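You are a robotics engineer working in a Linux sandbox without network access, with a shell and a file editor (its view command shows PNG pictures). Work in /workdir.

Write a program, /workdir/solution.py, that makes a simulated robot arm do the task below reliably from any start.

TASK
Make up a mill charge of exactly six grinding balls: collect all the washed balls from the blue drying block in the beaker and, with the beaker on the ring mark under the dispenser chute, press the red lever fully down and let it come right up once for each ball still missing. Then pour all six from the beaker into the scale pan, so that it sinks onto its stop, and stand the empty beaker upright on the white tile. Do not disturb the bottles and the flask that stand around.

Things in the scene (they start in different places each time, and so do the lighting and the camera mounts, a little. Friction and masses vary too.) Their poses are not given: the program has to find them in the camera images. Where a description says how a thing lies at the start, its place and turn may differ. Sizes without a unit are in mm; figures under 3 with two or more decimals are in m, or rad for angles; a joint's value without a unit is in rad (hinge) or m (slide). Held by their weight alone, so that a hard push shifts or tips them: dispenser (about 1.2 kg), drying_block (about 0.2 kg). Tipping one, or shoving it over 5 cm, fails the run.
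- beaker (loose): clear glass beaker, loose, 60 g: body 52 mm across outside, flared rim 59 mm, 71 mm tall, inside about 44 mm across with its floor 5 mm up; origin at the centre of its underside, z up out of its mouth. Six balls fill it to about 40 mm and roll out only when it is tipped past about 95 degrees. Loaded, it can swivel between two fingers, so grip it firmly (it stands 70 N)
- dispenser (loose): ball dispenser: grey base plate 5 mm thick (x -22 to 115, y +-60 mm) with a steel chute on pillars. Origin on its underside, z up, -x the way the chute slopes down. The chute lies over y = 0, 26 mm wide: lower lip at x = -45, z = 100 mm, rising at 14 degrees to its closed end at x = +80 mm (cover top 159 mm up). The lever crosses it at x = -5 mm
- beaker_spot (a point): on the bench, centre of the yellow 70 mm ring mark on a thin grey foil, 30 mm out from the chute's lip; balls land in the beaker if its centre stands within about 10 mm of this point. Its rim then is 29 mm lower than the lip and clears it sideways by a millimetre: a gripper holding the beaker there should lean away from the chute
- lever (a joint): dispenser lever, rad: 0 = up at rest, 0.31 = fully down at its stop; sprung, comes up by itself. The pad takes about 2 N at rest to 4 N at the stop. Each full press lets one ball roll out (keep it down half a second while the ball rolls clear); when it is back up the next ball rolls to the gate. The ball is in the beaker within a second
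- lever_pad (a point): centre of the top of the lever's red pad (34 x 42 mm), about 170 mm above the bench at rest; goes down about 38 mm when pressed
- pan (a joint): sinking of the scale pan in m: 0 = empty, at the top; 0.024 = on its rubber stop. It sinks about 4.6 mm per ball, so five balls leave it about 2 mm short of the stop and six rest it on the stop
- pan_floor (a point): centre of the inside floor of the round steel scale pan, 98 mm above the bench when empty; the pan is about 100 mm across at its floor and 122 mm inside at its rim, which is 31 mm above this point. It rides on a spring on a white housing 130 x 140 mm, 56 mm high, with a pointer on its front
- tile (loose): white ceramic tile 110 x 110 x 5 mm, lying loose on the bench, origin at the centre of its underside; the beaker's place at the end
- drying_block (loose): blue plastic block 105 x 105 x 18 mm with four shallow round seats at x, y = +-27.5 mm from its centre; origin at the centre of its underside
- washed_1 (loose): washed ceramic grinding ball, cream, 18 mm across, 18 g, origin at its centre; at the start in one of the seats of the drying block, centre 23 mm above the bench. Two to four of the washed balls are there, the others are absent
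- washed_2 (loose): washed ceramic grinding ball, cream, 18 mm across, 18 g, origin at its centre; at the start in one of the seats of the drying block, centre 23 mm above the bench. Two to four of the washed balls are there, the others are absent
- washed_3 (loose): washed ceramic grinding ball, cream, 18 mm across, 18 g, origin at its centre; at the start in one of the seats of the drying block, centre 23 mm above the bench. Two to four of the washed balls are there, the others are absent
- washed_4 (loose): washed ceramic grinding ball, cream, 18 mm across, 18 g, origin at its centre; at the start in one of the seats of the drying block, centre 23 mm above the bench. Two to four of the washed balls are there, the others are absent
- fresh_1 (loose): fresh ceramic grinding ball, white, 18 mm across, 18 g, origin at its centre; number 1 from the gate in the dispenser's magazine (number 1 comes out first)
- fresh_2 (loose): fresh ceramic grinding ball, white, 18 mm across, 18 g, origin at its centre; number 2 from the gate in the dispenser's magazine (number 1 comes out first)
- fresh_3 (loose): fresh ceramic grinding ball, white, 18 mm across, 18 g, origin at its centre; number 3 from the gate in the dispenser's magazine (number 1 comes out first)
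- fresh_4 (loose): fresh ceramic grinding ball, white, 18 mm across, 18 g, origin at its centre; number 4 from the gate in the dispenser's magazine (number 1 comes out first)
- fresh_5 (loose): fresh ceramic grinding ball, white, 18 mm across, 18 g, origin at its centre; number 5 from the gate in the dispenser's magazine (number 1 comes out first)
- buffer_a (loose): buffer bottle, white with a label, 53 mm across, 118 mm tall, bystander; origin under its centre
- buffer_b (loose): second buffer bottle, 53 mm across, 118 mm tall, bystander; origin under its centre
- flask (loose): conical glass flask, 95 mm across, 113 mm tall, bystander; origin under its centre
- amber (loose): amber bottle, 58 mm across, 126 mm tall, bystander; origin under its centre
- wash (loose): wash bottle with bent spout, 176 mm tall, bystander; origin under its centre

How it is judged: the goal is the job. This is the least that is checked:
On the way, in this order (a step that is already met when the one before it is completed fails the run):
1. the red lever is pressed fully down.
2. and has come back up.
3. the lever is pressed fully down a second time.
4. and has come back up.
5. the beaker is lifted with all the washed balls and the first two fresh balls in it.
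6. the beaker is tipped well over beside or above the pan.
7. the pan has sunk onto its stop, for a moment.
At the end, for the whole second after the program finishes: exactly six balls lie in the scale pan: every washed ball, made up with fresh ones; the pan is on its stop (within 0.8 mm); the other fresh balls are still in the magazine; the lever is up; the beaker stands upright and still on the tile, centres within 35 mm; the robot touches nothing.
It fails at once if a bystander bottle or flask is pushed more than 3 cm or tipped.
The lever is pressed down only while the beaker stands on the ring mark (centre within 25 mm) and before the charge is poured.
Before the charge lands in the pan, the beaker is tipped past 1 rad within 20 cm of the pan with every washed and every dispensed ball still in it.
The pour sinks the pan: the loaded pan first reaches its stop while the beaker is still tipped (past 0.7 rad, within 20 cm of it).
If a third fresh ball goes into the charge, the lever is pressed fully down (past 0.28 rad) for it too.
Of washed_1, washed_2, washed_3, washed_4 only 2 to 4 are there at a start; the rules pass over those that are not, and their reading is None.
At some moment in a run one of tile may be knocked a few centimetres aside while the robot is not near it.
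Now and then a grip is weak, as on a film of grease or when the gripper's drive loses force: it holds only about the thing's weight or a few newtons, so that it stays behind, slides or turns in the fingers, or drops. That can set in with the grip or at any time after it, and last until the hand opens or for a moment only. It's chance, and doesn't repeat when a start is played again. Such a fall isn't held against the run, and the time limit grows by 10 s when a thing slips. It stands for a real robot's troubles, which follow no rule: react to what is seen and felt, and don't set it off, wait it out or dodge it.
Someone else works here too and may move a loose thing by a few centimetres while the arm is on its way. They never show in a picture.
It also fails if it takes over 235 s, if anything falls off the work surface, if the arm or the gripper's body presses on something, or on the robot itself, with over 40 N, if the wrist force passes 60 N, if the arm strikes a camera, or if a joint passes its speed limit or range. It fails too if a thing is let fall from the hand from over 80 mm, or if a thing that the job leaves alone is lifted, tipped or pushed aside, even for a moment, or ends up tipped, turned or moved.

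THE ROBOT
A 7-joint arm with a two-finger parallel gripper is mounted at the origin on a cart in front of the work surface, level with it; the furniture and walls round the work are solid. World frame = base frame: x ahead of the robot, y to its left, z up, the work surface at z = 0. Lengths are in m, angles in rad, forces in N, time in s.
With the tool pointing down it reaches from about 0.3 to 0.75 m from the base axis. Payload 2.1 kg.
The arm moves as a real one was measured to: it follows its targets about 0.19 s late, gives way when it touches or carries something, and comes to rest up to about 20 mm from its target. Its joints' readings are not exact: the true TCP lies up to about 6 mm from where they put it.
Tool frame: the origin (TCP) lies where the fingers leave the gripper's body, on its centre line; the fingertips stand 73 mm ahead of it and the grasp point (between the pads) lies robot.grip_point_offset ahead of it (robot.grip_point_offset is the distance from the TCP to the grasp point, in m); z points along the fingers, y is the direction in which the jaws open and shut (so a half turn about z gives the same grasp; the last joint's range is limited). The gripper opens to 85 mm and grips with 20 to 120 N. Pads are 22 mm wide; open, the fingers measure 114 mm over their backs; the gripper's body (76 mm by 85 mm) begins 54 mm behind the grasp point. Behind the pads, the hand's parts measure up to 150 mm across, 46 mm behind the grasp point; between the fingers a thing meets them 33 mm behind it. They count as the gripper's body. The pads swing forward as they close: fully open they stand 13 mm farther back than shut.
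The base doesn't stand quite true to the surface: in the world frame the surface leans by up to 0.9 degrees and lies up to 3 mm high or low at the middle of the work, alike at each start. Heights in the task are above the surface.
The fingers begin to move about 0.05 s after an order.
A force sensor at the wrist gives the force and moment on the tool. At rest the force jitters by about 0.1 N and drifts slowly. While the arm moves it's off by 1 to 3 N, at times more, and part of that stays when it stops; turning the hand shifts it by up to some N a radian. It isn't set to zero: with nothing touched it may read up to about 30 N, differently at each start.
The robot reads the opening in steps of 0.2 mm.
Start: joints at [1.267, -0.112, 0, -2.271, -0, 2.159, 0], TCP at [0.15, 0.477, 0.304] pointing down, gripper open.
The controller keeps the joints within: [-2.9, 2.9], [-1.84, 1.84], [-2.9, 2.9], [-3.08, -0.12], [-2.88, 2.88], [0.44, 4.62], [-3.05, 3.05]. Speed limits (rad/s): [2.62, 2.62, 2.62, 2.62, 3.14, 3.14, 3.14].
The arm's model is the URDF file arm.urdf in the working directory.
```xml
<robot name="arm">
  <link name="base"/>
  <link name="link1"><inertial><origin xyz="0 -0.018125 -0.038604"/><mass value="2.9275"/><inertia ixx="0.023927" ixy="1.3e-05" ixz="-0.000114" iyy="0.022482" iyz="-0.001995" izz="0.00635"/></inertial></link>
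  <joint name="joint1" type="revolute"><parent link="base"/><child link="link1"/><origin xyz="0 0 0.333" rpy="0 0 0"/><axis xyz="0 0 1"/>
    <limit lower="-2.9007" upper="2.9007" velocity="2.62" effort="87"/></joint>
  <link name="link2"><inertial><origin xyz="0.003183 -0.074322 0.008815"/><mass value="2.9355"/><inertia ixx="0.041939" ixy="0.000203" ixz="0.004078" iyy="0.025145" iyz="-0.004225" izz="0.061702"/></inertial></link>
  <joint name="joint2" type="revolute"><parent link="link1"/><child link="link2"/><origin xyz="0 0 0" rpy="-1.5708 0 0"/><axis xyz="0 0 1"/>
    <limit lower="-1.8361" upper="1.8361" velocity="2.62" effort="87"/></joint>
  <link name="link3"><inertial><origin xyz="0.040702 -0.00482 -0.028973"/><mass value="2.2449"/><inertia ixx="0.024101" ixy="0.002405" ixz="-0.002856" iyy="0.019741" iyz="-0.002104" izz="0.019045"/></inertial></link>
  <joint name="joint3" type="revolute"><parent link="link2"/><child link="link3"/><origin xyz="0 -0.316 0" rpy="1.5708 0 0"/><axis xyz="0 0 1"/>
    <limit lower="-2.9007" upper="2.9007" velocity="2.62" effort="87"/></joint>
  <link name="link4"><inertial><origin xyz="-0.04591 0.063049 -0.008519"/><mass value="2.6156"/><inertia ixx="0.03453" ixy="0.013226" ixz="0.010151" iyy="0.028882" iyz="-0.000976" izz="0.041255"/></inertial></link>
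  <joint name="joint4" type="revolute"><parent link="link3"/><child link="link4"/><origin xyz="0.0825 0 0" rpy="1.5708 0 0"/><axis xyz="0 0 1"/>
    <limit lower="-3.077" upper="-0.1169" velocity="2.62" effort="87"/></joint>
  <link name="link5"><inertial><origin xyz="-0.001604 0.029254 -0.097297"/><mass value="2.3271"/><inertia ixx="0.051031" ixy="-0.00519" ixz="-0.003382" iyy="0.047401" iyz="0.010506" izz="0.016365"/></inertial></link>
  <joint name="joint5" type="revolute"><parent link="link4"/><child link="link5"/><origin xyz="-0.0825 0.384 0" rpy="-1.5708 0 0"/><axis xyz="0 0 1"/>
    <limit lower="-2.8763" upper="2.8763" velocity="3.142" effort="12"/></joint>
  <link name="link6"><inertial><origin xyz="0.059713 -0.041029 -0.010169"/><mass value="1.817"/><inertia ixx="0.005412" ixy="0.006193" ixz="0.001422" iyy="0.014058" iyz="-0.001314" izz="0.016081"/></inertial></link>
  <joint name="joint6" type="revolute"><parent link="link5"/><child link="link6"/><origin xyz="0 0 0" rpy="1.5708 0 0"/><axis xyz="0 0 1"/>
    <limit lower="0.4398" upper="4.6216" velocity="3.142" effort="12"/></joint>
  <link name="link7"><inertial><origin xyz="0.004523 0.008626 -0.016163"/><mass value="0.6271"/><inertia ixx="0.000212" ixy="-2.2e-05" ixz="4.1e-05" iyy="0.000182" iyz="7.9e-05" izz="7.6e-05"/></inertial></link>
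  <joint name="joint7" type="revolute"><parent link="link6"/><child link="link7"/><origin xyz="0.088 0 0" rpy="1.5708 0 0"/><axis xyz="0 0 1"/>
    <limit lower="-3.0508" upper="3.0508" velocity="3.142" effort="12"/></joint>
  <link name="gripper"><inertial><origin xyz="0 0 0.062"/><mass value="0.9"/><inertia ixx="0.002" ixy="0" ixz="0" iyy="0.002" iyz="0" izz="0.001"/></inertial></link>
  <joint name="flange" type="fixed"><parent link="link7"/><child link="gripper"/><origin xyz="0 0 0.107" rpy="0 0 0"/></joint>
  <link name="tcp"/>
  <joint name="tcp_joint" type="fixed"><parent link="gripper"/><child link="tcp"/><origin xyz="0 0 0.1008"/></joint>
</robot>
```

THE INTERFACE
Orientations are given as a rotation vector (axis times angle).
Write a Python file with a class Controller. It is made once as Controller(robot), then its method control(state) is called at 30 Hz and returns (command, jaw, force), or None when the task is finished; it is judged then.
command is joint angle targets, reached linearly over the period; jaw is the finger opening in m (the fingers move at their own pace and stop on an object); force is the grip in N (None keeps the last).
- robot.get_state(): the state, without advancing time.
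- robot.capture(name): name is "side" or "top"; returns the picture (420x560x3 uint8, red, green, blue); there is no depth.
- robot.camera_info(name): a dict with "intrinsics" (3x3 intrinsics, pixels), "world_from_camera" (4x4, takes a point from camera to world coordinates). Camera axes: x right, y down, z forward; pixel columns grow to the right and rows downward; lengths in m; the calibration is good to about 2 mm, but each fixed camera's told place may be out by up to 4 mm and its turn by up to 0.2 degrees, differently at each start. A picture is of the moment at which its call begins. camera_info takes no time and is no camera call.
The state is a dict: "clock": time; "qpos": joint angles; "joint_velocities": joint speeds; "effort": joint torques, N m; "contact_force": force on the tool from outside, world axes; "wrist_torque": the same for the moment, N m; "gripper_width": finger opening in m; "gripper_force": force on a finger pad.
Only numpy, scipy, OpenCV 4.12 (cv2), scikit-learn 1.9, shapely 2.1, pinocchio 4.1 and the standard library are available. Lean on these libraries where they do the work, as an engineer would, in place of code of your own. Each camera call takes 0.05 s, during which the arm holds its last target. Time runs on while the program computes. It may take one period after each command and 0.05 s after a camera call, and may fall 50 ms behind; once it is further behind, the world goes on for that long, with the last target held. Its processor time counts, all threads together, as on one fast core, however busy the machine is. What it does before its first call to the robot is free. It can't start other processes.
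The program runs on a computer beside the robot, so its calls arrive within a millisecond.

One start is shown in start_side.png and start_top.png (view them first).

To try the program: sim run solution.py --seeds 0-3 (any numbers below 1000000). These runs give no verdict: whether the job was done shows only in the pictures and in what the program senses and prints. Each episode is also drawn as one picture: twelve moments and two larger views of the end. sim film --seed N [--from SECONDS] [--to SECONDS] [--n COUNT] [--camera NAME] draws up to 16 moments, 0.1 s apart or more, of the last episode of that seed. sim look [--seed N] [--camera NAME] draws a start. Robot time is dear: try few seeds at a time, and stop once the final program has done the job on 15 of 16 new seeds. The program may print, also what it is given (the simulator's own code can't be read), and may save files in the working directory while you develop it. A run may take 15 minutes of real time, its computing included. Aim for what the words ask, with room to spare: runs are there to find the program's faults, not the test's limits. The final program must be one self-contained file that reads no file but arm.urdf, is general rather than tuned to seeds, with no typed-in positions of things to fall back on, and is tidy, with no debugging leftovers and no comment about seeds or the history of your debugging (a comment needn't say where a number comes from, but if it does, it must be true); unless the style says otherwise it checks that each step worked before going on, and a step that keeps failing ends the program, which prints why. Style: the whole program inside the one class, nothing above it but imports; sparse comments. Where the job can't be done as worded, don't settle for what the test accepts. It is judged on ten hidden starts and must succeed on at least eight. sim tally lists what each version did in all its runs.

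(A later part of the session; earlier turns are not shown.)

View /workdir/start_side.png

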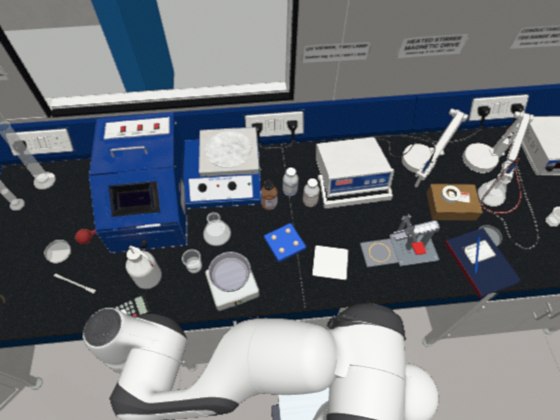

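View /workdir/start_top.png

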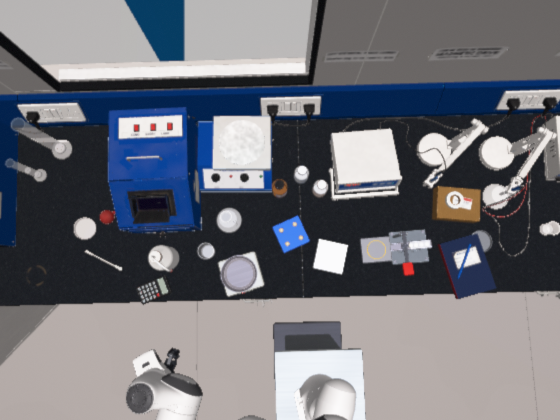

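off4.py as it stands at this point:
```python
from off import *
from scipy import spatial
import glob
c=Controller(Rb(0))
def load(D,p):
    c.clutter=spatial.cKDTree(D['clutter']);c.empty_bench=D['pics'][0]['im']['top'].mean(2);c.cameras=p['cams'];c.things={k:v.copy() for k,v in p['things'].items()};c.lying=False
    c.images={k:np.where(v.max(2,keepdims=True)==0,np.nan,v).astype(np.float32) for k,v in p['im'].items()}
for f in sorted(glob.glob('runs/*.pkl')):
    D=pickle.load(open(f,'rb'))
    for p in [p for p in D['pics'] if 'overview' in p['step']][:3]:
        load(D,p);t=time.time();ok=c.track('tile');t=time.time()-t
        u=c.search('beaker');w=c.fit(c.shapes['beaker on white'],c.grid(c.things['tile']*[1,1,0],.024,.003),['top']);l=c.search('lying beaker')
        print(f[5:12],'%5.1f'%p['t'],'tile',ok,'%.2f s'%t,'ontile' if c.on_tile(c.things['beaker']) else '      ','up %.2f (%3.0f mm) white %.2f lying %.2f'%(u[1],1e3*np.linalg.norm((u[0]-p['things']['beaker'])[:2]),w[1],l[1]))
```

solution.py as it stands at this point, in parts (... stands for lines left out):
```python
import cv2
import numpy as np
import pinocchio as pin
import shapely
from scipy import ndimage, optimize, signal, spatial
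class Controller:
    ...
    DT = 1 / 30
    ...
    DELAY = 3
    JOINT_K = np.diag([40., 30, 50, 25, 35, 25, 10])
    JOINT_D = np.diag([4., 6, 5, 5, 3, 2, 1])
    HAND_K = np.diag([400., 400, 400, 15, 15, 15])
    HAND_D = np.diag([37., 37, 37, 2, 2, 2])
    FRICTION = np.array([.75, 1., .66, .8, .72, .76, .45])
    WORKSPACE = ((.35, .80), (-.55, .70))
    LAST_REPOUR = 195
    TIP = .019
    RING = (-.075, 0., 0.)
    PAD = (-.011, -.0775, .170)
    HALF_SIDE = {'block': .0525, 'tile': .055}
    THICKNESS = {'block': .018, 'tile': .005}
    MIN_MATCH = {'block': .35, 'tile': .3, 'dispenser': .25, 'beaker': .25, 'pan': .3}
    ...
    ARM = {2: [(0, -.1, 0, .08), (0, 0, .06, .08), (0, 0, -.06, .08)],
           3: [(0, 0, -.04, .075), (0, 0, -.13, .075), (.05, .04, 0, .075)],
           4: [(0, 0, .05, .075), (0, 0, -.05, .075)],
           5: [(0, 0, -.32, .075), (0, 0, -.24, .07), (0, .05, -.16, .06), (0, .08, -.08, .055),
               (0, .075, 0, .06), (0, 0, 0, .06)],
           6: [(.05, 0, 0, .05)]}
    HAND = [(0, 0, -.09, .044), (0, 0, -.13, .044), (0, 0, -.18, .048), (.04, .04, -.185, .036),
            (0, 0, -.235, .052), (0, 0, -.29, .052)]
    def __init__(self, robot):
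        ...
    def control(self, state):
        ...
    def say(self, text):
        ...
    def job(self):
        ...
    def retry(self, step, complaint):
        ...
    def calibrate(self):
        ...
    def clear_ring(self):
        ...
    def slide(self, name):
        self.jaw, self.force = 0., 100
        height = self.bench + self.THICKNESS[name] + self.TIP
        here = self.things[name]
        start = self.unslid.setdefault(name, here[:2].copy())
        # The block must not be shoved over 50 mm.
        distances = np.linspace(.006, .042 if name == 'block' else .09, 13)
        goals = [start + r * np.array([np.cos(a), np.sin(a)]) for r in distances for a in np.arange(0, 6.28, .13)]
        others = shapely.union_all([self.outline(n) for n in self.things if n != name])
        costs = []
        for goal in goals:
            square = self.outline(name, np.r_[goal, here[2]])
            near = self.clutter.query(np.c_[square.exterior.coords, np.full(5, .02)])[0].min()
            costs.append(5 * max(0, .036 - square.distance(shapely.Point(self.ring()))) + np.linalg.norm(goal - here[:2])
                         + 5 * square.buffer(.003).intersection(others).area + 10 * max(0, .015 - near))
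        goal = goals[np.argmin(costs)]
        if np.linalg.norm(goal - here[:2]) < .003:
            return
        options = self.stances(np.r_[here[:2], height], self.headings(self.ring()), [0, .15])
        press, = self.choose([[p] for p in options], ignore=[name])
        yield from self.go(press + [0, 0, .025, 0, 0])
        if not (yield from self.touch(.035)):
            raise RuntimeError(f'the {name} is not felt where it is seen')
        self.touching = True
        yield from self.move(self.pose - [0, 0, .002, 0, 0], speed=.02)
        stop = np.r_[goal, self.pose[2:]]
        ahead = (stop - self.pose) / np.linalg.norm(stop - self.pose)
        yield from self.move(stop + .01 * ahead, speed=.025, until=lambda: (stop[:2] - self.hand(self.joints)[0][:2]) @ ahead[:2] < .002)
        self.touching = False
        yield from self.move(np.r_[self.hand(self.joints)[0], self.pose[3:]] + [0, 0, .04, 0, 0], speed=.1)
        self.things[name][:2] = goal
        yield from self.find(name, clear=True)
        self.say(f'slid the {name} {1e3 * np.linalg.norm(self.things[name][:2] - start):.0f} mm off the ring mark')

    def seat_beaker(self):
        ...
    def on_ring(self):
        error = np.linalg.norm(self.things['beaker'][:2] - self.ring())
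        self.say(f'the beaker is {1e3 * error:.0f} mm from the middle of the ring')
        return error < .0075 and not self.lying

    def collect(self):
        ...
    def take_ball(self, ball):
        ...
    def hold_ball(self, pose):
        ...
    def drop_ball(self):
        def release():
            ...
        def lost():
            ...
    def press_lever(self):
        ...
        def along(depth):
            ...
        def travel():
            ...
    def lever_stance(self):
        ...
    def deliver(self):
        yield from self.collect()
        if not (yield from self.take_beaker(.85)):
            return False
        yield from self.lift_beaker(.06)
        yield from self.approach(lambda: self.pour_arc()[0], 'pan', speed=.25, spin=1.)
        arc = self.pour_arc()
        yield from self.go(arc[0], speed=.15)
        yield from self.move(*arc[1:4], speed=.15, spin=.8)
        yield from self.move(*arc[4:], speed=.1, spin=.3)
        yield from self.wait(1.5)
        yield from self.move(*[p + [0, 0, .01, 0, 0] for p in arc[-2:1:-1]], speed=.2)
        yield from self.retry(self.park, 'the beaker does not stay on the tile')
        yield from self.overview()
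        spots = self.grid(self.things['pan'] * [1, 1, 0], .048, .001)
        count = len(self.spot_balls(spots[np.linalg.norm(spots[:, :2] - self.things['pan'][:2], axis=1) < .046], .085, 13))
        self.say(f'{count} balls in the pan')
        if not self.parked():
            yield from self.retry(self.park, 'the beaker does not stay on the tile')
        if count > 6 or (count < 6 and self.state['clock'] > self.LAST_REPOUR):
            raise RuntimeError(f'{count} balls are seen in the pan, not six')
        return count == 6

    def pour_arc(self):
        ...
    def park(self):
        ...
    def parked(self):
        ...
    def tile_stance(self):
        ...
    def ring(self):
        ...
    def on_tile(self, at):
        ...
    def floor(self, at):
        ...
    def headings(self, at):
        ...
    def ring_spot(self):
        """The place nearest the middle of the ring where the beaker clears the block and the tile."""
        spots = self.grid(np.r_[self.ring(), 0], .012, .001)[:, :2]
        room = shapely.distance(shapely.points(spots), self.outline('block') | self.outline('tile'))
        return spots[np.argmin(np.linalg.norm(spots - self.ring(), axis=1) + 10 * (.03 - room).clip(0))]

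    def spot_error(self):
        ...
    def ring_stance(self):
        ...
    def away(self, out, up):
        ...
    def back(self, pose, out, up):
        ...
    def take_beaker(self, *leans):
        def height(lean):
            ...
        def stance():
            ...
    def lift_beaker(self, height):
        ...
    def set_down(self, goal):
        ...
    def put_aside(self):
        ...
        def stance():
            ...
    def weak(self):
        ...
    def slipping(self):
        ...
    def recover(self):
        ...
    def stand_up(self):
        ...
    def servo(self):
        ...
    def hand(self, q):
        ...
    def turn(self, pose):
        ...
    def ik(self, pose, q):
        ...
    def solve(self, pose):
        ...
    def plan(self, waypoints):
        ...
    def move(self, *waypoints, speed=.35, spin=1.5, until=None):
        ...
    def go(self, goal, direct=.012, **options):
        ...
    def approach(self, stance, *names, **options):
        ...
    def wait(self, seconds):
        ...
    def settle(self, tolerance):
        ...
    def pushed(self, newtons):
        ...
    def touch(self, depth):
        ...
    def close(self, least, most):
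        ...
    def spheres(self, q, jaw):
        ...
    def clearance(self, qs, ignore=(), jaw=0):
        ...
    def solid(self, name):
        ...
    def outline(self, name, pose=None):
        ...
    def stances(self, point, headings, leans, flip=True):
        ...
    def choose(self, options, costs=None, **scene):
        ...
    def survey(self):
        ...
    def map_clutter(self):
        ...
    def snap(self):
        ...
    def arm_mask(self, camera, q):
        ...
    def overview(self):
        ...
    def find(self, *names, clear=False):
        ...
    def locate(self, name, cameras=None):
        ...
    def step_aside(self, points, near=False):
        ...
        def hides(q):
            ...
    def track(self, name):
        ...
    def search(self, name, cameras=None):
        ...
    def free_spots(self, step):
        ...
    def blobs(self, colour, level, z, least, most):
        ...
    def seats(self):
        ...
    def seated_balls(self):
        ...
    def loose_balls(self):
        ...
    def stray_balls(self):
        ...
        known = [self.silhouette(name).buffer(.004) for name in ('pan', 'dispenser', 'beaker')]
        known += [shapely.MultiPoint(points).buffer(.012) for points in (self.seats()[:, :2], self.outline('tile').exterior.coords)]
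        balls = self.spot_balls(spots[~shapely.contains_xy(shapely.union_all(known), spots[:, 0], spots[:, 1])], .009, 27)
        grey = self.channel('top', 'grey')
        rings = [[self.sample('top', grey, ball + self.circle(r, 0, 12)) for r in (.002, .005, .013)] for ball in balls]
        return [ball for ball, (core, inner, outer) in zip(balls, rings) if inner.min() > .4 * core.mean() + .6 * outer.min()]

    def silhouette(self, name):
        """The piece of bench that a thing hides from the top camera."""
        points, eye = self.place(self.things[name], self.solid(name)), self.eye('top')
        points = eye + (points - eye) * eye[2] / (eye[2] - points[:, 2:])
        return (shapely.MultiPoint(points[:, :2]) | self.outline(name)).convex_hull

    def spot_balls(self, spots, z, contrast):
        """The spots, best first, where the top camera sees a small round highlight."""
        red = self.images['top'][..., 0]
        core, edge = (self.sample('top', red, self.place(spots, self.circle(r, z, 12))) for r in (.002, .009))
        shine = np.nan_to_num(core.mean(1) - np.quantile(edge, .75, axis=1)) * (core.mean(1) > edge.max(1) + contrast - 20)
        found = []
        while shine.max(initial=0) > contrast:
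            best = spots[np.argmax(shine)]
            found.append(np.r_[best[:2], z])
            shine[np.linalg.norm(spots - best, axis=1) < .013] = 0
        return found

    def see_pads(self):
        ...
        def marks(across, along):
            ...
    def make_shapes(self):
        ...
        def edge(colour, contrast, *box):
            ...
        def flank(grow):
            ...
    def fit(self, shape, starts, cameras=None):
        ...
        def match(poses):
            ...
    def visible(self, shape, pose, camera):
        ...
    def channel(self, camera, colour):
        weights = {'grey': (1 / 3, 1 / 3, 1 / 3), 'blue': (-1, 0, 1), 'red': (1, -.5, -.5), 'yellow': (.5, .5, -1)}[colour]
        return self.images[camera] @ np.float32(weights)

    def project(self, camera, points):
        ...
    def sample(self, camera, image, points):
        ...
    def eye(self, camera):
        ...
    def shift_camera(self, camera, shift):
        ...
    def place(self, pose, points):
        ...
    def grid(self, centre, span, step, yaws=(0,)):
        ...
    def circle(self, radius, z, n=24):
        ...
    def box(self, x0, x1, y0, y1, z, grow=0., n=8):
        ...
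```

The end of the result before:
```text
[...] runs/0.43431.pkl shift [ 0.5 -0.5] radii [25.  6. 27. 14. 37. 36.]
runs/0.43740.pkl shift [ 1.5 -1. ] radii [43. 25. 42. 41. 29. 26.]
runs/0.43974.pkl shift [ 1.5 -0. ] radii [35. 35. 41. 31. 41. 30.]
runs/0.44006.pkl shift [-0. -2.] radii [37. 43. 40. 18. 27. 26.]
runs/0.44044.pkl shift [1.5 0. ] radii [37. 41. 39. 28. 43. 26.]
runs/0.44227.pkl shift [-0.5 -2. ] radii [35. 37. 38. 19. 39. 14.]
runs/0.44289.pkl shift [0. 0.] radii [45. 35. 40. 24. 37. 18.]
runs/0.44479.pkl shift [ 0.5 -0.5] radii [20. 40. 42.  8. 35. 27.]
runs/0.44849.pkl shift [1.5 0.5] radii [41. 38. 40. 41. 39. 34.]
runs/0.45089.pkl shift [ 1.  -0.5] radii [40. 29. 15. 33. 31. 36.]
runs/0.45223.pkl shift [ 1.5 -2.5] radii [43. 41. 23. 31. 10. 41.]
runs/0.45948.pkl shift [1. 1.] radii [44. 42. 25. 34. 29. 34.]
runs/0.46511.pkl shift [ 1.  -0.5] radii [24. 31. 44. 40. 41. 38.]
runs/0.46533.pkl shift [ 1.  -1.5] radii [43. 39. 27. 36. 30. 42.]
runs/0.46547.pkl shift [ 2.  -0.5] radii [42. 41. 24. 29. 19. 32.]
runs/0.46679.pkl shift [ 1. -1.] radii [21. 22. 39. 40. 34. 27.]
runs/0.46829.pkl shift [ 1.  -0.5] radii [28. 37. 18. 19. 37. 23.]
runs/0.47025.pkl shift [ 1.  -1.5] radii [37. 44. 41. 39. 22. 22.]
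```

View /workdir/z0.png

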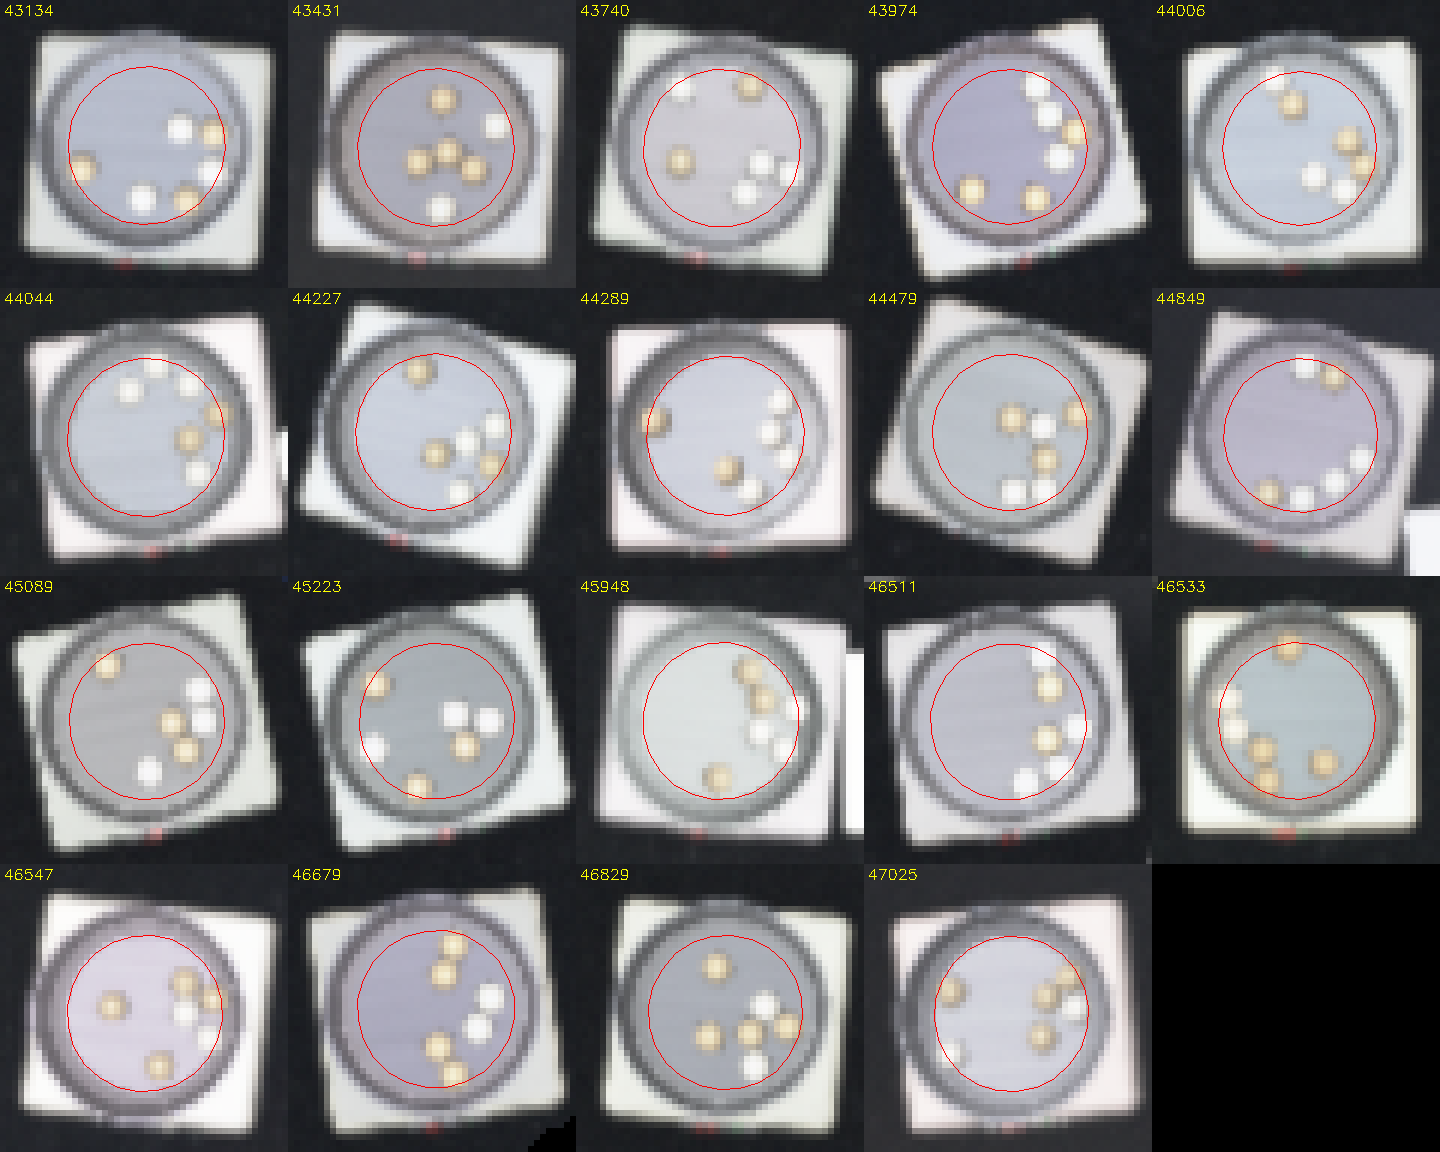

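```bash
cd /workdir && cp solution.py v17.py && python - <<'E'
s=open('solution.py').read()
def R(a,b):
    global s
    assert s.count(a)==1,a
    s=s.replace(a,b)
R("""        spots = self.grid(self.things['pan'] * [1, 1, 0], .048, .001)
        count = len(self.spot_balls(spots[np.linalg.norm(spots[:, :2] - self.things['pan'][:2], axis=1) < .046], .085, 13))
""","""        count = self.balls_in_pan()
""")
R("""    def silhouette(self, name):""","""    def balls_in_pan(self):
        centre = self.things['pan'] * [1, 1, 0]
        spots = self.grid(centre, .048, .001)
        # Cream balls are hardly brighter than the steel, so their colour counts too.
        return len(self.spot_balls(spots[np.linalg.norm(spots - centre, axis=1) < .046], .085, 16, 'cream'))

    def silhouette(self, name):""")
R("def spot_balls(self, spots, z, contrast):","def spot_balls(self, spots, z, contrast, colour='light'):")
R("""        red = self.images['top'][..., 0]
        core, edge = (self.sample('top', red,""","""        image = self.channel('top', colour)
        core, edge = (self.sample('top', image,""")
R("""        weights = {'grey': (1 / 3, 1 / 3, 1 / 3), 'blue': (-1, 0, 1), 'red': (1, -.5, -.5), 'yellow': (.5, .5, -1)}[colour]
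""","""        weights = {'grey': (1 / 3, 1 / 3, 1 / 3), 'blue': (-1, 0, 1), 'red': (1, -.5, -.5), 'yellow': (.5, .5, -1),
                   'light': (1, 0, 0), 'cream': (2, 0, -1)}[colour]
""")
open('solution.py','w').write(s)
E
awk 'length>132{print FILENAME": "NR": "length}' solution.py
python - <<'E'
import pickle,glob,numpy as np,sys
sys.path.insert(0,'.')
from solution import Controller as C
c=C.__new__(C);o=[]
for f in sorted(glob.glob('runs/*.pkl')):
    d=pickle.load(open(f,'rb'))
    if not any('balls in the pan' in t for _,t in d.get('said',[])): continue
    r=[]
    for p in (d['pics'][1],d['pics'][-1]):
        c.cameras=p['cams'];c.images={'top':p['im']['top'].astype(np.float32)};c.things=p['things'];r.append(c.balls_in_pan())
    o.append(tuple(r))
print(o)
E
```

```text
solution.py: 189: 137
solution.py: 459: 134
solution.py: 925: 135
solution.py: 928: 133
solution.py: 1033: 135
[(0, 6), (0, 6), (0, 6), (1, 6), (0, 6), (1, 6), (0, 6), (0, 6), (0, 6), (0, 6), (0, 6), (0, 6), (0, 6), (0, 6), (0, 6), (0, 6), (0, 6), (0, 6), (0, 6)]
```

```bash
cd /workdir && python - <<'E'
s=open('solution.py').read()
def R(a,b):
    global s
    assert s.count(a)==1,a
    s=s.replace(a,b)
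R("""        yield from self.move(stop + .01 * ahead, speed=.025, until=lambda:""","""        yield from self.move(stop + .01 * ahead, speed=.025,
                             until=lambda:""")
open('solution.py','w').write(s)
E
sim run solution.py --seeds 2000-2007 2>&1 | grep -v "middle of the ring"
```

```text
seed 2000: ran (104.05 s, 3.22 s of it while the program computed)
  peaks (forces smoothed over 0.04 s; joint_speed as a share of its limit): {'wrist_N': 7.96, 'joint_speed': 0.63}; upsets: ['beaker was moved 18 mm at 2.5 s', 'tile knocked at 19.3 s']
  printed:
      0.0 s  2 washed balls on the block
      9.6 s  hand and camera agree to 0.9 mm
     58.5 s  the lever went down 37 mm
     64.5 s  the lever went down 37 mm
     70.6 s  the lever went down 37 mm
     76.6 s  the lever went down 37 mm
     99.3 s  the beaker is 7 mm from the middle of the tile
    102.4 s  6 balls in the pan
    102.4 s  the beaker is 8 mm from the middle of the tile
    102.4 s  done
seed 2001: ran (108.7 s, 3.6 s of it while the program computed)
  peaks (forces smoothed over 0.04 s; joint_speed as a share of its limit): {'wrist_N': 8.51, 'joint_speed': 0.63}
  printed:
      0.0 s  3 washed balls on the block
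      9.8 s  hand and camera agree to 0.5 mm
     17.3 s  slid the tile 15 mm off the ring mark
     69.7 s  the lever went down 37 mm
     75.7 s  the lever went down 37 mm
     81.7 s  the lever went down 37 mm
    103.9 s  the beaker is 7 mm from the middle of the tile
    107.0 s  6 balls in the pan
    107.0 s  the beaker is 6 mm from the middle of the tile
    107.0 s  done
seed 2002: ran (119.71 s, 2.88 s of it while the program computed)
  peaks (forces smoothed over 0.04 s; joint_speed as a share of its limit): {'wrist_N': 8.28, 'joint_speed': 0.63}
  printed:
      0.0 s  2 washed balls on the block
      9.7 s  hand and camera agree to 0.9 mm
     17.6 s  slid the block 22 mm off the ring mark
     64.7 s  the lever went down 37 mm
     73.5 s  the lever went down 37 mm
     82.2 s  the lever went down 37 mm
     90.9 s  the lever went down 37 mm
    115.1 s  the beaker is 7 mm from the middle of the tile
    118.1 s  6 balls in the pan
    118.1 s  the beaker is 7 mm from the middle of the tile
    118.1 s  done
seed 2003: ran (115.97 s, 3.57 s of it while the program computed)
  peaks (forces smoothed over 0.04 s; joint_speed as a share of its limit): {'wrist_N': 8.55, 'joint_speed': 0.63}
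  printed:
      0.0 s  3 washed balls on the block
     10.5 s  hand and camera agree to 0.3 mm
     32.2 s  the grip on the ball gave way
     75.4 s  the lever went down 35 mm
     81.2 s  the lever went down 35 mm
     87.0 s  the lever went down 35 mm
    111.4 s  the beaker is 1 mm from the middle of the tile
    114.2 s  6 balls in the pan
    114.2 s  the beaker is 1 mm from the middle of the tile
    114.2 s  done
seed 2004: ran (101.52 s, 3.32 s of it while the program computed)
  peaks (forces smoothed over 0.04 s; joint_speed as a share of its limit): {'wrist_N': 8.2, 'joint_speed': 0.63}; upsets: ['beaker was moved 35 mm at 3.4 s', 'tile knocked at 48.6 s']
  printed:
      0.0 s  2 washed balls on the block
     10.4 s  hand and camera agree to 0.4 mm
     55.6 s  the lever went down 36 mm
     61.5 s  the lever went down 36 mm
     67.4 s  the lever went down 36 mm
     73.3 s  the lever went down 36 mm
     96.5 s  the beaker is 5 mm from the middle of the tile
     99.8 s  6 balls in the pan
     99.8 s  the beaker is 5 mm from the middle of the tile
     99.8 s  done
seed 2005: ran (125.49 s, 3.76 s of it while the program computed)
  peaks (forces smoothed over 0.04 s; joint_speed as a share of its limit): {'wrist_N': 8.31, 'joint_speed': 0.64}; upsets: ['beaker was moved 27 mm at 14.2 s', 'tile knocked at 36.1 s']
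  printed:
      0.0 s  2 washed balls on the block
     10.3 s  hand and camera agree to 0.4 mm
     56.2 s  the lever went down 36 mm
     62.2 s  the lever went down 37 mm
     68.1 s  the lever went down 37 mm
     73.0 s  the grip on the beaker gave way
     98.2 s  the lever went down 37 mm
    121.2 s  the beaker is 6 mm from the middle of the tile
    123.8 s  6 balls in the pan
    123.8 s  the beaker is 5 mm from the middle of the tile
    123.8 s  done
seed 2006: ran (107.8 s, 2.53 s of it while the program computed)
  peaks (forces smoothed over 0.04 s; joint_speed as a share of its limit): {'wrist_N': 8.43, 'joint_speed': 0.63}; upsets: ['beaker was moved 24 mm at 2.8 s', 'tile knocked at 18.9 s']
  printed:
      0.0 s  3 washed balls on the block
      9.5 s  hand and camera agree to 0.4 mm
     66.9 s  the lever went down 36 mm
     72.8 s  the lever went down 36 mm
     78.8 s  the lever went down 36 mm
    102.6 s  the beaker is 1 mm from the middle of the tile
    106.2 s  6 balls in the pan
    106.2 s  the beaker is 0 mm from the middle of the tile
    106.2 s  done
seed 2007: ran (103.1 s, 2.97 s of it while the program computed)
  peaks (forces smoothed over 0.04 s; joint_speed as a share of its limit): {'wrist_N': 7.93, 'joint_speed': 0.63}; upsets: ['beaker was moved 34 mm at 3.2 s', 'tile knocked at 33.1 s']
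  printed:
      0.0 s  3 washed balls on the block
      9.8 s  hand and camera agree to 0.6 mm
     63.7 s  the lever went down 36 mm
     69.7 s  the lever went down 36 mm
     75.6 s  the lever went down 36 mm
     98.1 s  the beaker is 7 mm from the middle of the tile
    101.3 s  6 balls in the pan
    101.3 s  the beaker is 7 mm from the middle of the tile
    101.3 s  done
seed 2000 drawn, picture: /workdir/pics/film_180_2000.png
seed 2001 drawn, picture: /workdir/pics/film_180_2001.png
seed 2002 drawn, picture: /workdir/pics/film_180_2002.png
seed 2003 drawn, picture: /workdir/pics/film_180_2003.png
seed 2004 drawn, picture: /workdir/pics/film_180_2004.png
seed 2005 drawn, picture: /workdir/pics/film_180_2005.png
seed 2006 drawn, picture: /workdir/pics/film_180_2006.png
seed 2007 drawn, picture: /workdir/pics/film_180_2007.png
8 run
```

```bash
cd /workdir && sim run solution.py --seeds 2008-2015 2>&1 | tee last.log | awk '/middle of the ring/{ if ($6+0>4) print; next } {print}'
```

```bash
cd /workdir && sim film --seed 2005 --from 54 --to 93 --n 16 --camera top
```

```text
seed 2008: ran (116.82 s, 3.48 s of it while the program computed)
  peaks (forces smoothed over 0.04 s; joint_speed as a share of its limit): {'wrist_N': 8.53, 'joint_speed': 0.63}; upsets: ['tile knocked at 40.5 s']
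  printed:
      0.0 s  3 washed balls on the block
     10.0 s  hand and camera agree to 1.2 mm
     19.4 s  slid the tile 28 mm off the ring mark
     71.5 s  the lever went down 36 mm
     77.5 s  the lever went down 36 mm
     83.5 s  the lever went down 36 mm
    112.3 s  the beaker is 0 mm from the middle of the tile
    115.1 s  6 balls in the pan
    115.1 s  the beaker is 0 mm from the middle of the tile
    115.1 s  done
seed 2009: ran (123.86 s, 4.36 s of it while the program computed)
  peaks (forces smoothed over 0.04 s; joint_speed as a share of its limit): {'wrist_N': 8.14, 'joint_speed': 0.64}; upsets: ['beaker was moved 31 mm at 3.3 s', 'tile knocked at 37.7 s']
  printed:
      0.0 s  3 washed balls on the block
     10.5 s  hand and camera agree to 0.3 mm
     46.6 s  the ball slipped out
     51.4 s  a stray ball lies at [ 0.618 -0.052]
     83.1 s  the lever went down 36 mm
     89.1 s  the lever went down 36 mm
     95.0 s  the lever went down 36 mm
    119.0 s  the beaker is 2 mm from the middle of the tile
    122.1 s  6 balls in the pan
    122.1 s  the beaker is 2 mm from the middle of the tile
    122.1 s  done
seed 2010: ran (108.6 s, 3.6 s of it while the program computed)
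  peaks (forces smoothed over 0.04 s; joint_speed as a share of its limit): {'wrist_N': 8.09, 'joint_speed': 0.63}; upsets: ['tile knocked at 22.5 s']
  printed:
      0.0 s  2 washed balls on the block
     10.0 s  hand and camera agree to 0.5 mm
     18.6 s  slid the block 43 mm off the ring mark
     62.1 s  the lever went down 36 mm
     68.0 s  the lever went down 36 mm
     74.0 s  the lever went down 36 mm
     80.0 s  the lever went down 36 mm
    104.0 s  the beaker is 1 mm from the middle of the tile
    106.8 s  6 balls in the pan
    106.8 s  the beaker is 1 mm from the middle of the tile
    106.8 s  done
seed 2011: ran (107.54 s, 2.94 s of it while the program computed)
  peaks (forces smoothed over 0.04 s; joint_speed as a share of its limit): {'wrist_N': 8.07, 'joint_speed': 0.63}; upsets: ['beaker was moved 30 mm at 11.2 s', 'tile knocked at 33.8 s']
  printed:
      0.0 s  3 washed balls on the block
      9.4 s  hand and camera agree to 0.5 mm
     57.4 s  the beaker is 5 mm from the middle of the ring
     63.0 s  the lever went down 37 mm
     69.1 s  the lever went down 37 mm
     75.1 s  the lever went down 37 mm
    102.9 s  the beaker is 6 mm from the middle of the tile
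    105.8 s  6 balls in the pan
    105.8 s  the beaker is 7 mm from the middle of the tile
    105.8 s  done
seed 2012: ran (106.44 s, 3.81 s of it while the program computed)
  peaks (forces smoothed over 0.04 s; joint_speed as a share of its limit): {'wrist_N': 7.93, 'joint_speed': 0.63}; upsets: ['tile knocked at 49.9 s']
  printed:
      0.0 s  2 washed balls on the block
      9.9 s  hand and camera agree to 0.7 mm
     56.9 s  the lever went down 36 mm
     62.9 s  the lever went down 36 mm
     68.9 s  the lever went down 36 mm
     74.9 s  the lever went down 36 mm
    101.5 s  the beaker is 3 mm from the middle of the tile
    104.8 s  6 balls in the pan
    104.8 s  the beaker is 2 mm from the middle of the tile
    104.8 s  done
seed 2013: ran (114.59 s, 3.19 s of it while the program computed)
  peaks (forces smoothed over 0.04 s; joint_speed as a share of its limit): {'wrist_N': 7.85, 'joint_speed': 0.64}; upsets: ['beaker was moved 24 mm at 2.8 s', 'tile knocked at 26.5 s']
  printed:
      0.0 s  4 washed balls on the block
     10.6 s  hand and camera agree to 0.6 mm
     79.8 s  the lever went down 37 mm
     85.8 s  the lever went down 36 mm
    109.8 s  the beaker is 7 mm from the middle of the tile
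    112.9 s  6 balls in the pan
    112.9 s  the beaker is 7 mm from the middle of the tile
    112.9 s  done
seed 2014: ran (106.57 s, 2.64 s of it while the program computed)
  peaks (forces smoothed over 0.04 s; joint_speed as a share of its limit): {'wrist_N': 8.21, 'joint_speed': 0.63}; upsets: ['beaker was moved 28 mm at 3.0 s', 'tile knocked at 10.8 s']
  printed:
      0.0 s  4 washed balls on the block
      9.3 s  hand and camera agree to 0.7 mm
     66.5 s  the beaker is 5 mm from the middle of the ring
     72.2 s  the lever went down 37 mm
     72.5 s  the beaker is 6 mm from the middle of the ring
     78.2 s  the lever went down 37 mm
    101.8 s  the beaker is 4 mm from the middle of the tile
    104.9 s  6 balls in the pan
    104.9 s  the beaker is 4 mm from the middle of the tile
    104.9 s  done
seed 2015: ran (133.87 s, 4.4 s of it while the program computed)
  peaks (forces smoothed over 0.04 s; joint_speed as a share of its limit): {'wrist_N': 8.22, 'joint_speed': 0.64}; upsets: ['beaker was moved 31 mm at 3.4 s']
  printed:
      0.0 s  4 washed balls on the block
     10.9 s  hand and camera agree to 0.3 mm
     53.1 s  the grip on the ball gave way
     74.6 s  the grip on the ball gave way
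    100.3 s  the lever went down 36 mm
    106.3 s  the lever went down 36 mm
    129.6 s  the beaker is 3 mm from the middle of the tile
    132.2 s  6 balls in the pan
    132.2 s  the beaker is 3 mm from the middle of the tile
    132.2 s  done
seed 2008 drawn, picture: /workdir/pics/film_188_2008.png
seed 2009 drawn, picture: /workdir/pics/film_188_2009.png
seed 2010 drawn, picture: /workdir/pics/film_188_2010.png
seed 2011 drawn, picture: /workdir/pics/film_188_2011.png
seed 2012 drawn, picture: /workdir/pics/film_188_2012.png
seed 2013 drawn, picture: /workdir/pics/film_188_2013.png
seed 2014 drawn, picture: /workdir/pics/film_188_2014.png
seed 2015 drawn, picture: /workdir/pics/film_188_2015.png
8 run
```

```text
picture: /workdir/pics/part_5_2005.png
```

```bash
cd /workdir && python -c "
import cv2,numpy as np,glob
for k,(a,b) in enumerate([(2000,2008),(2008,2016)]):
  t=[]
  for s in range(a,b):
    e=cv2.imread(glob.glob(f'pics/film_18*_{s}.png')[0])
    i=cv2.resize(e[675+165:675+320,130:470],None,fx=2.3,fy=2.3,interpolation=cv2.INTER_CUBIC)
    cv2.putText(i,str(s),(5,25),0,.8,(0,255,255),2);t.append(i)
  cv2.imwrite(f'z{k}.png',np.vstack([np.hstack(t[i:i+2]) for i in range(0,8,2)]))"; sim tally | tail -4; python -m pyflakes solution.py 2>&1 | head; grep -n "#" solution.py
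```

View /workdir/z0.png

View /workdir/z1.png

View /workdir/pics/part_5_2005.png

```text
version 16, probe.py: 80 runs, on seeds 300-379; peak wrist force 0 N, highest fall 0 mm, largest shift of a thing to be left alone 0 mm
version 17, solution.py: 8 runs, on seeds 1000-1007; peak wrist force 9 N, highest fall 63 mm, largest shift of a thing to be left alone 33 mm
version 18, dev.py: 1 runs, on seeds 1004; peak wrist force 8 N, highest fall 61 mm, largest shift of a thing to be left alone 2 mm
version 19, solution.py as it stands: 16 runs, on seeds 2000-2015; peak wrist force 9 N, highest fall 66 mm, largest shift of a thing to be left alone 42 mm
16:    # Servo model, fitted to the arm's logged torques.
32:    # Spheres (x, y, z, radius) covering the arm, by joint, and the hand, from the grasp point.
86:    # ---- the job
167:        # The block must not be shoved over 50 mm.
249:        # Seated, the ball's centre is 5 mm above the block; loose, 9 mm above what it lies on.
319:            # The lever swings square to the sloping chute, and its pad bulges outwards on the way.
406:    # ---- handling the beaker
449:            # The less the hand leans, the higher it grips, to keep the rim clear of the finger links.
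555:    # ---- motion
702:    # ---- clearance
768:    # ---- looking
808:        # Small footprints are bottles, at most 176 mm tall; thin white shapes that high are a spout.
956:        # A glint that has twice not been felt between the fingers is no ball.
978:        # Cream balls are hardly brighter than the steel, so their colour counts too.
1016:    # ---- fitting shapes to pictures
```

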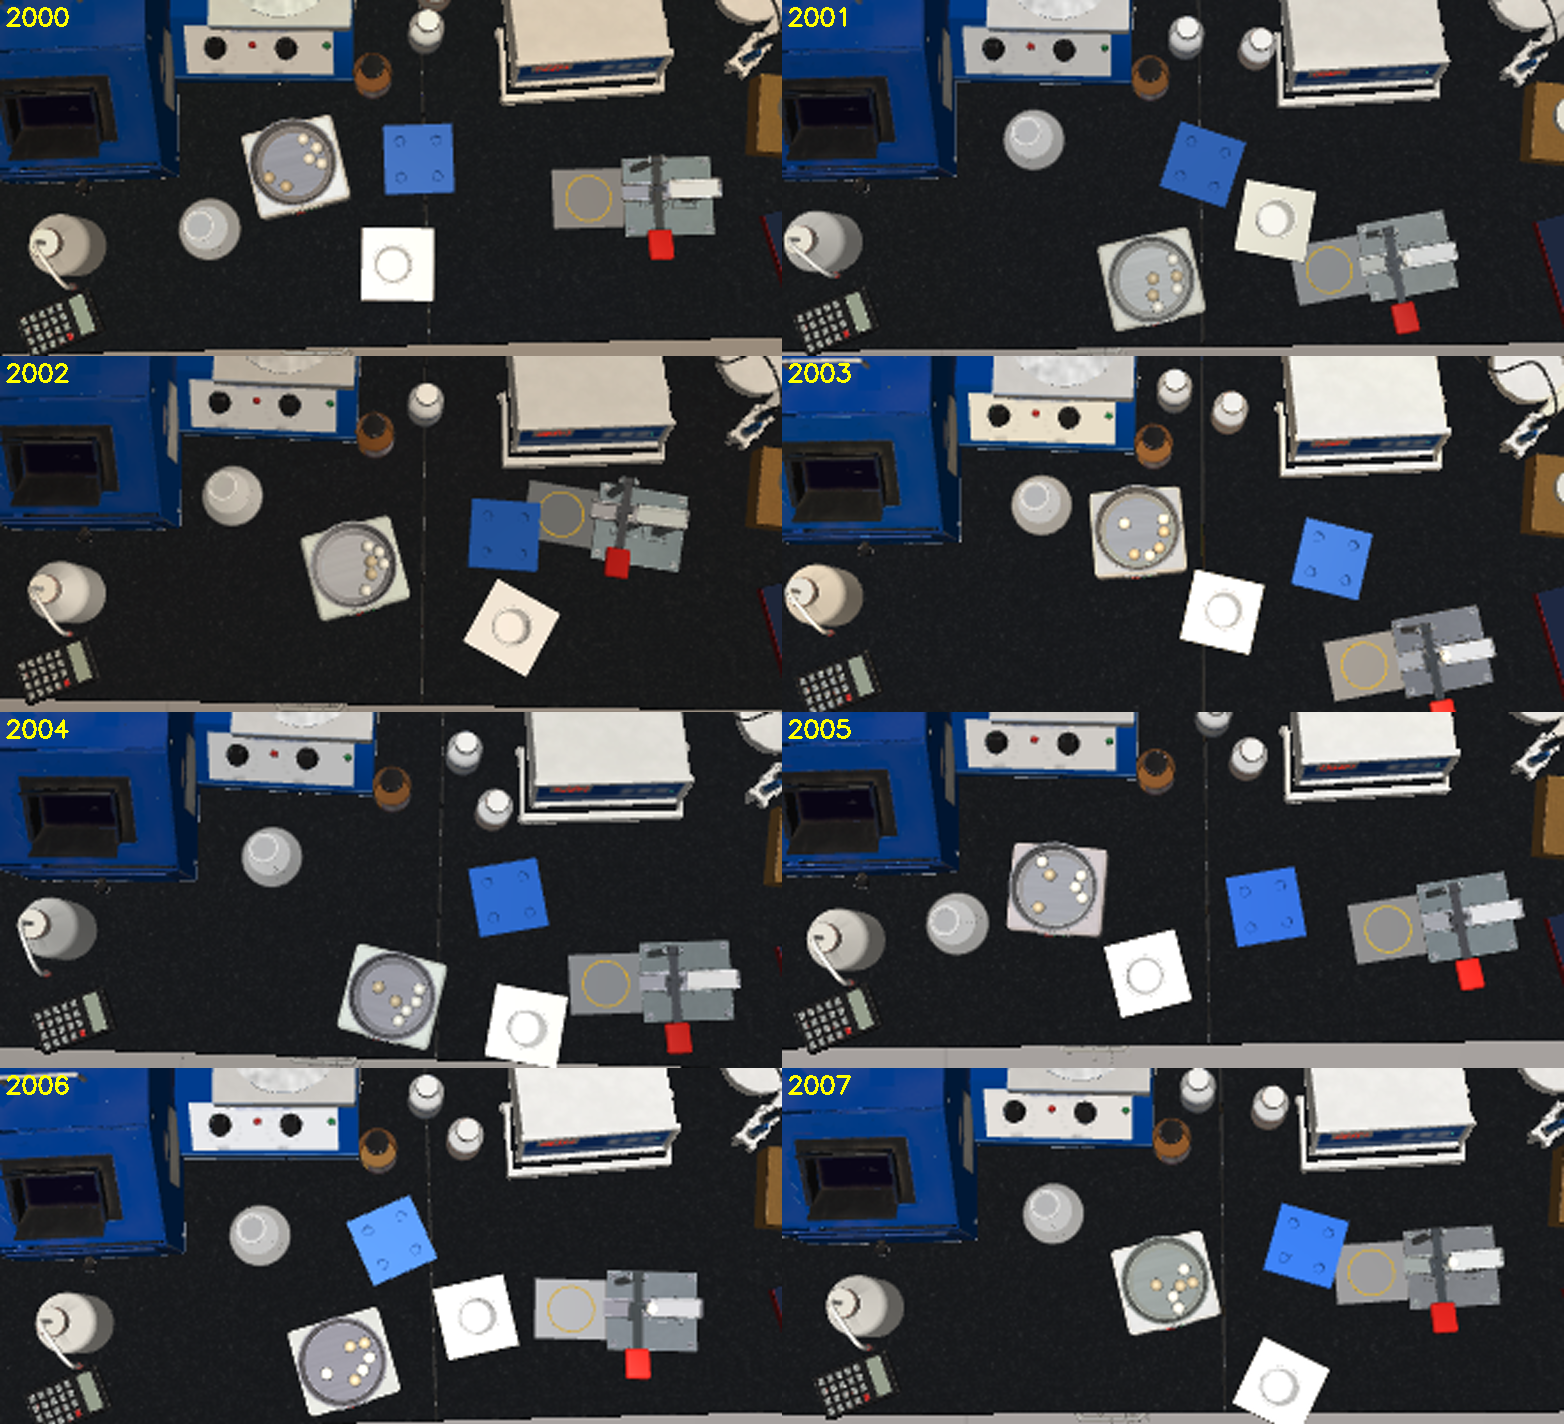

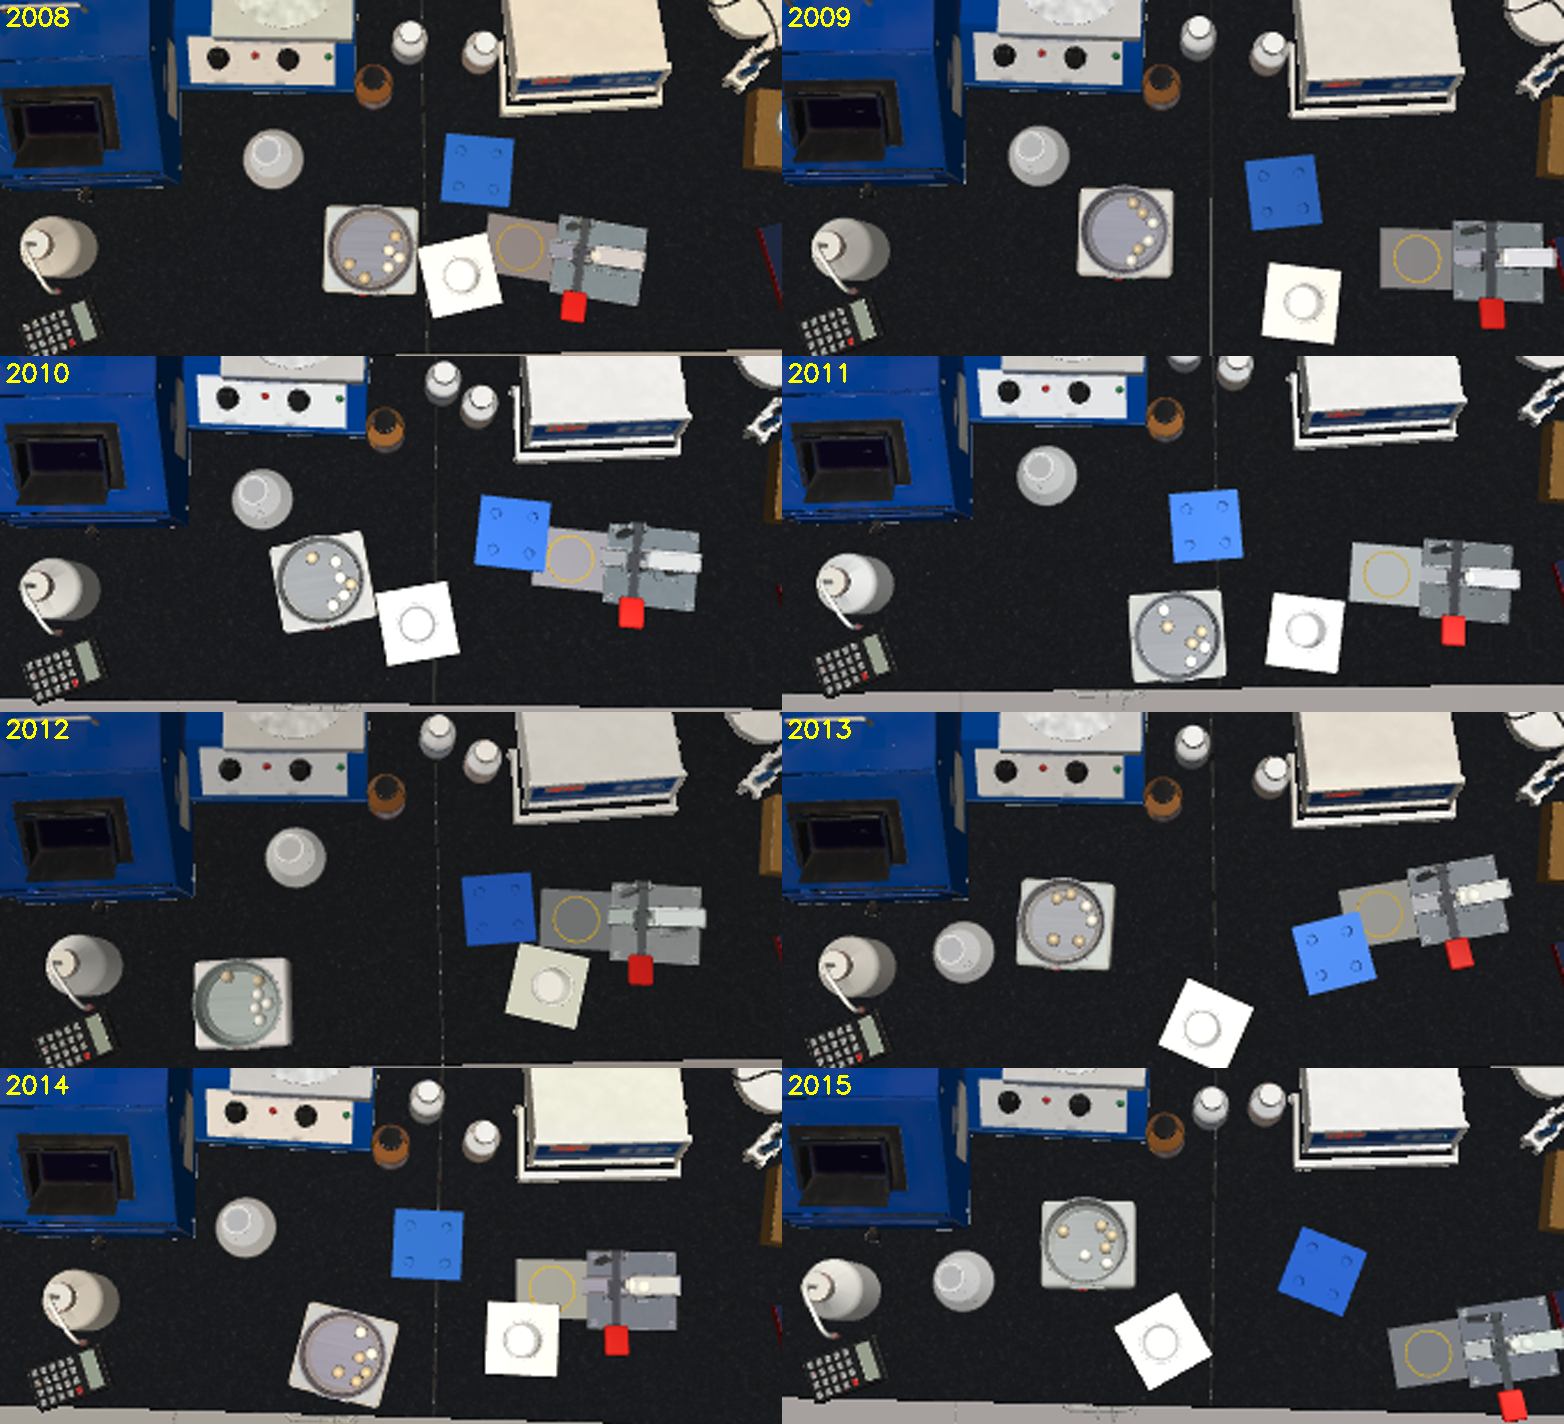

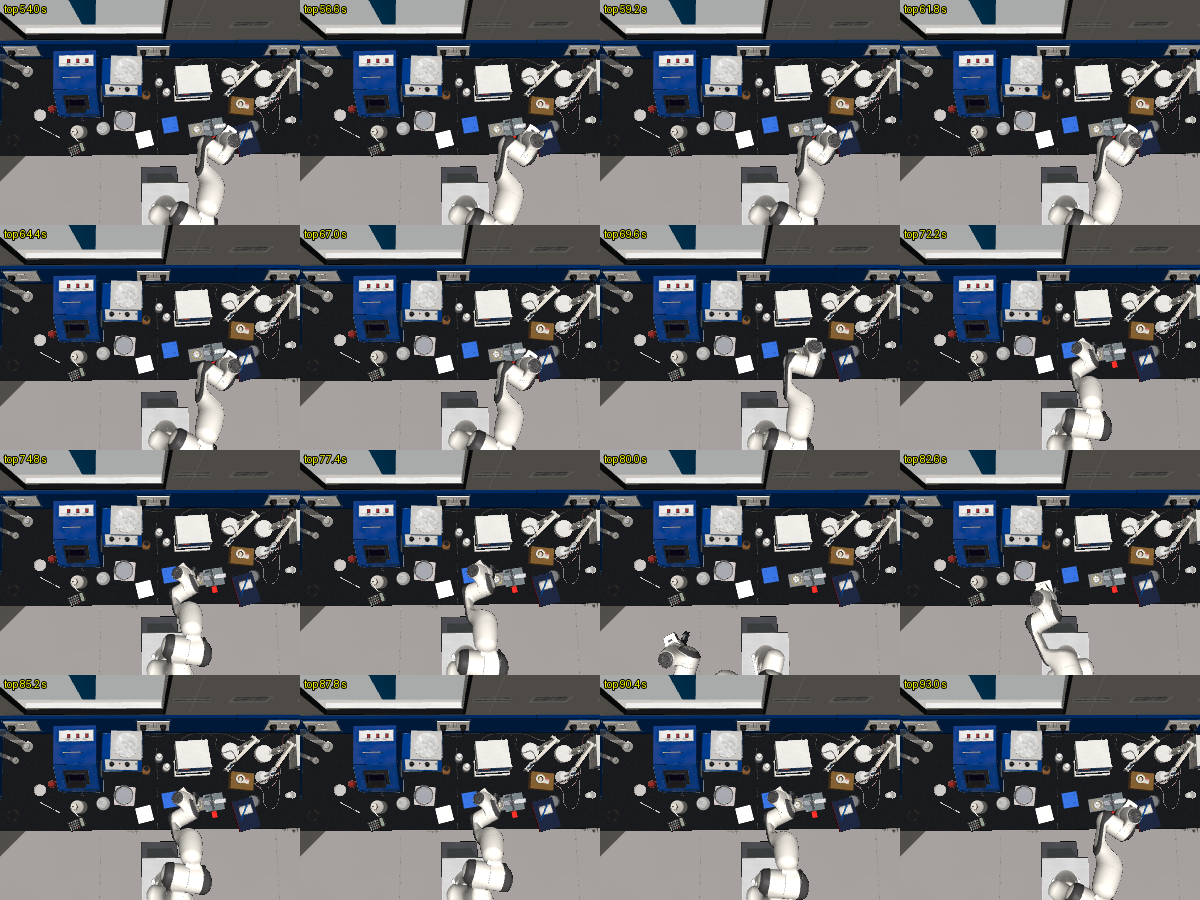

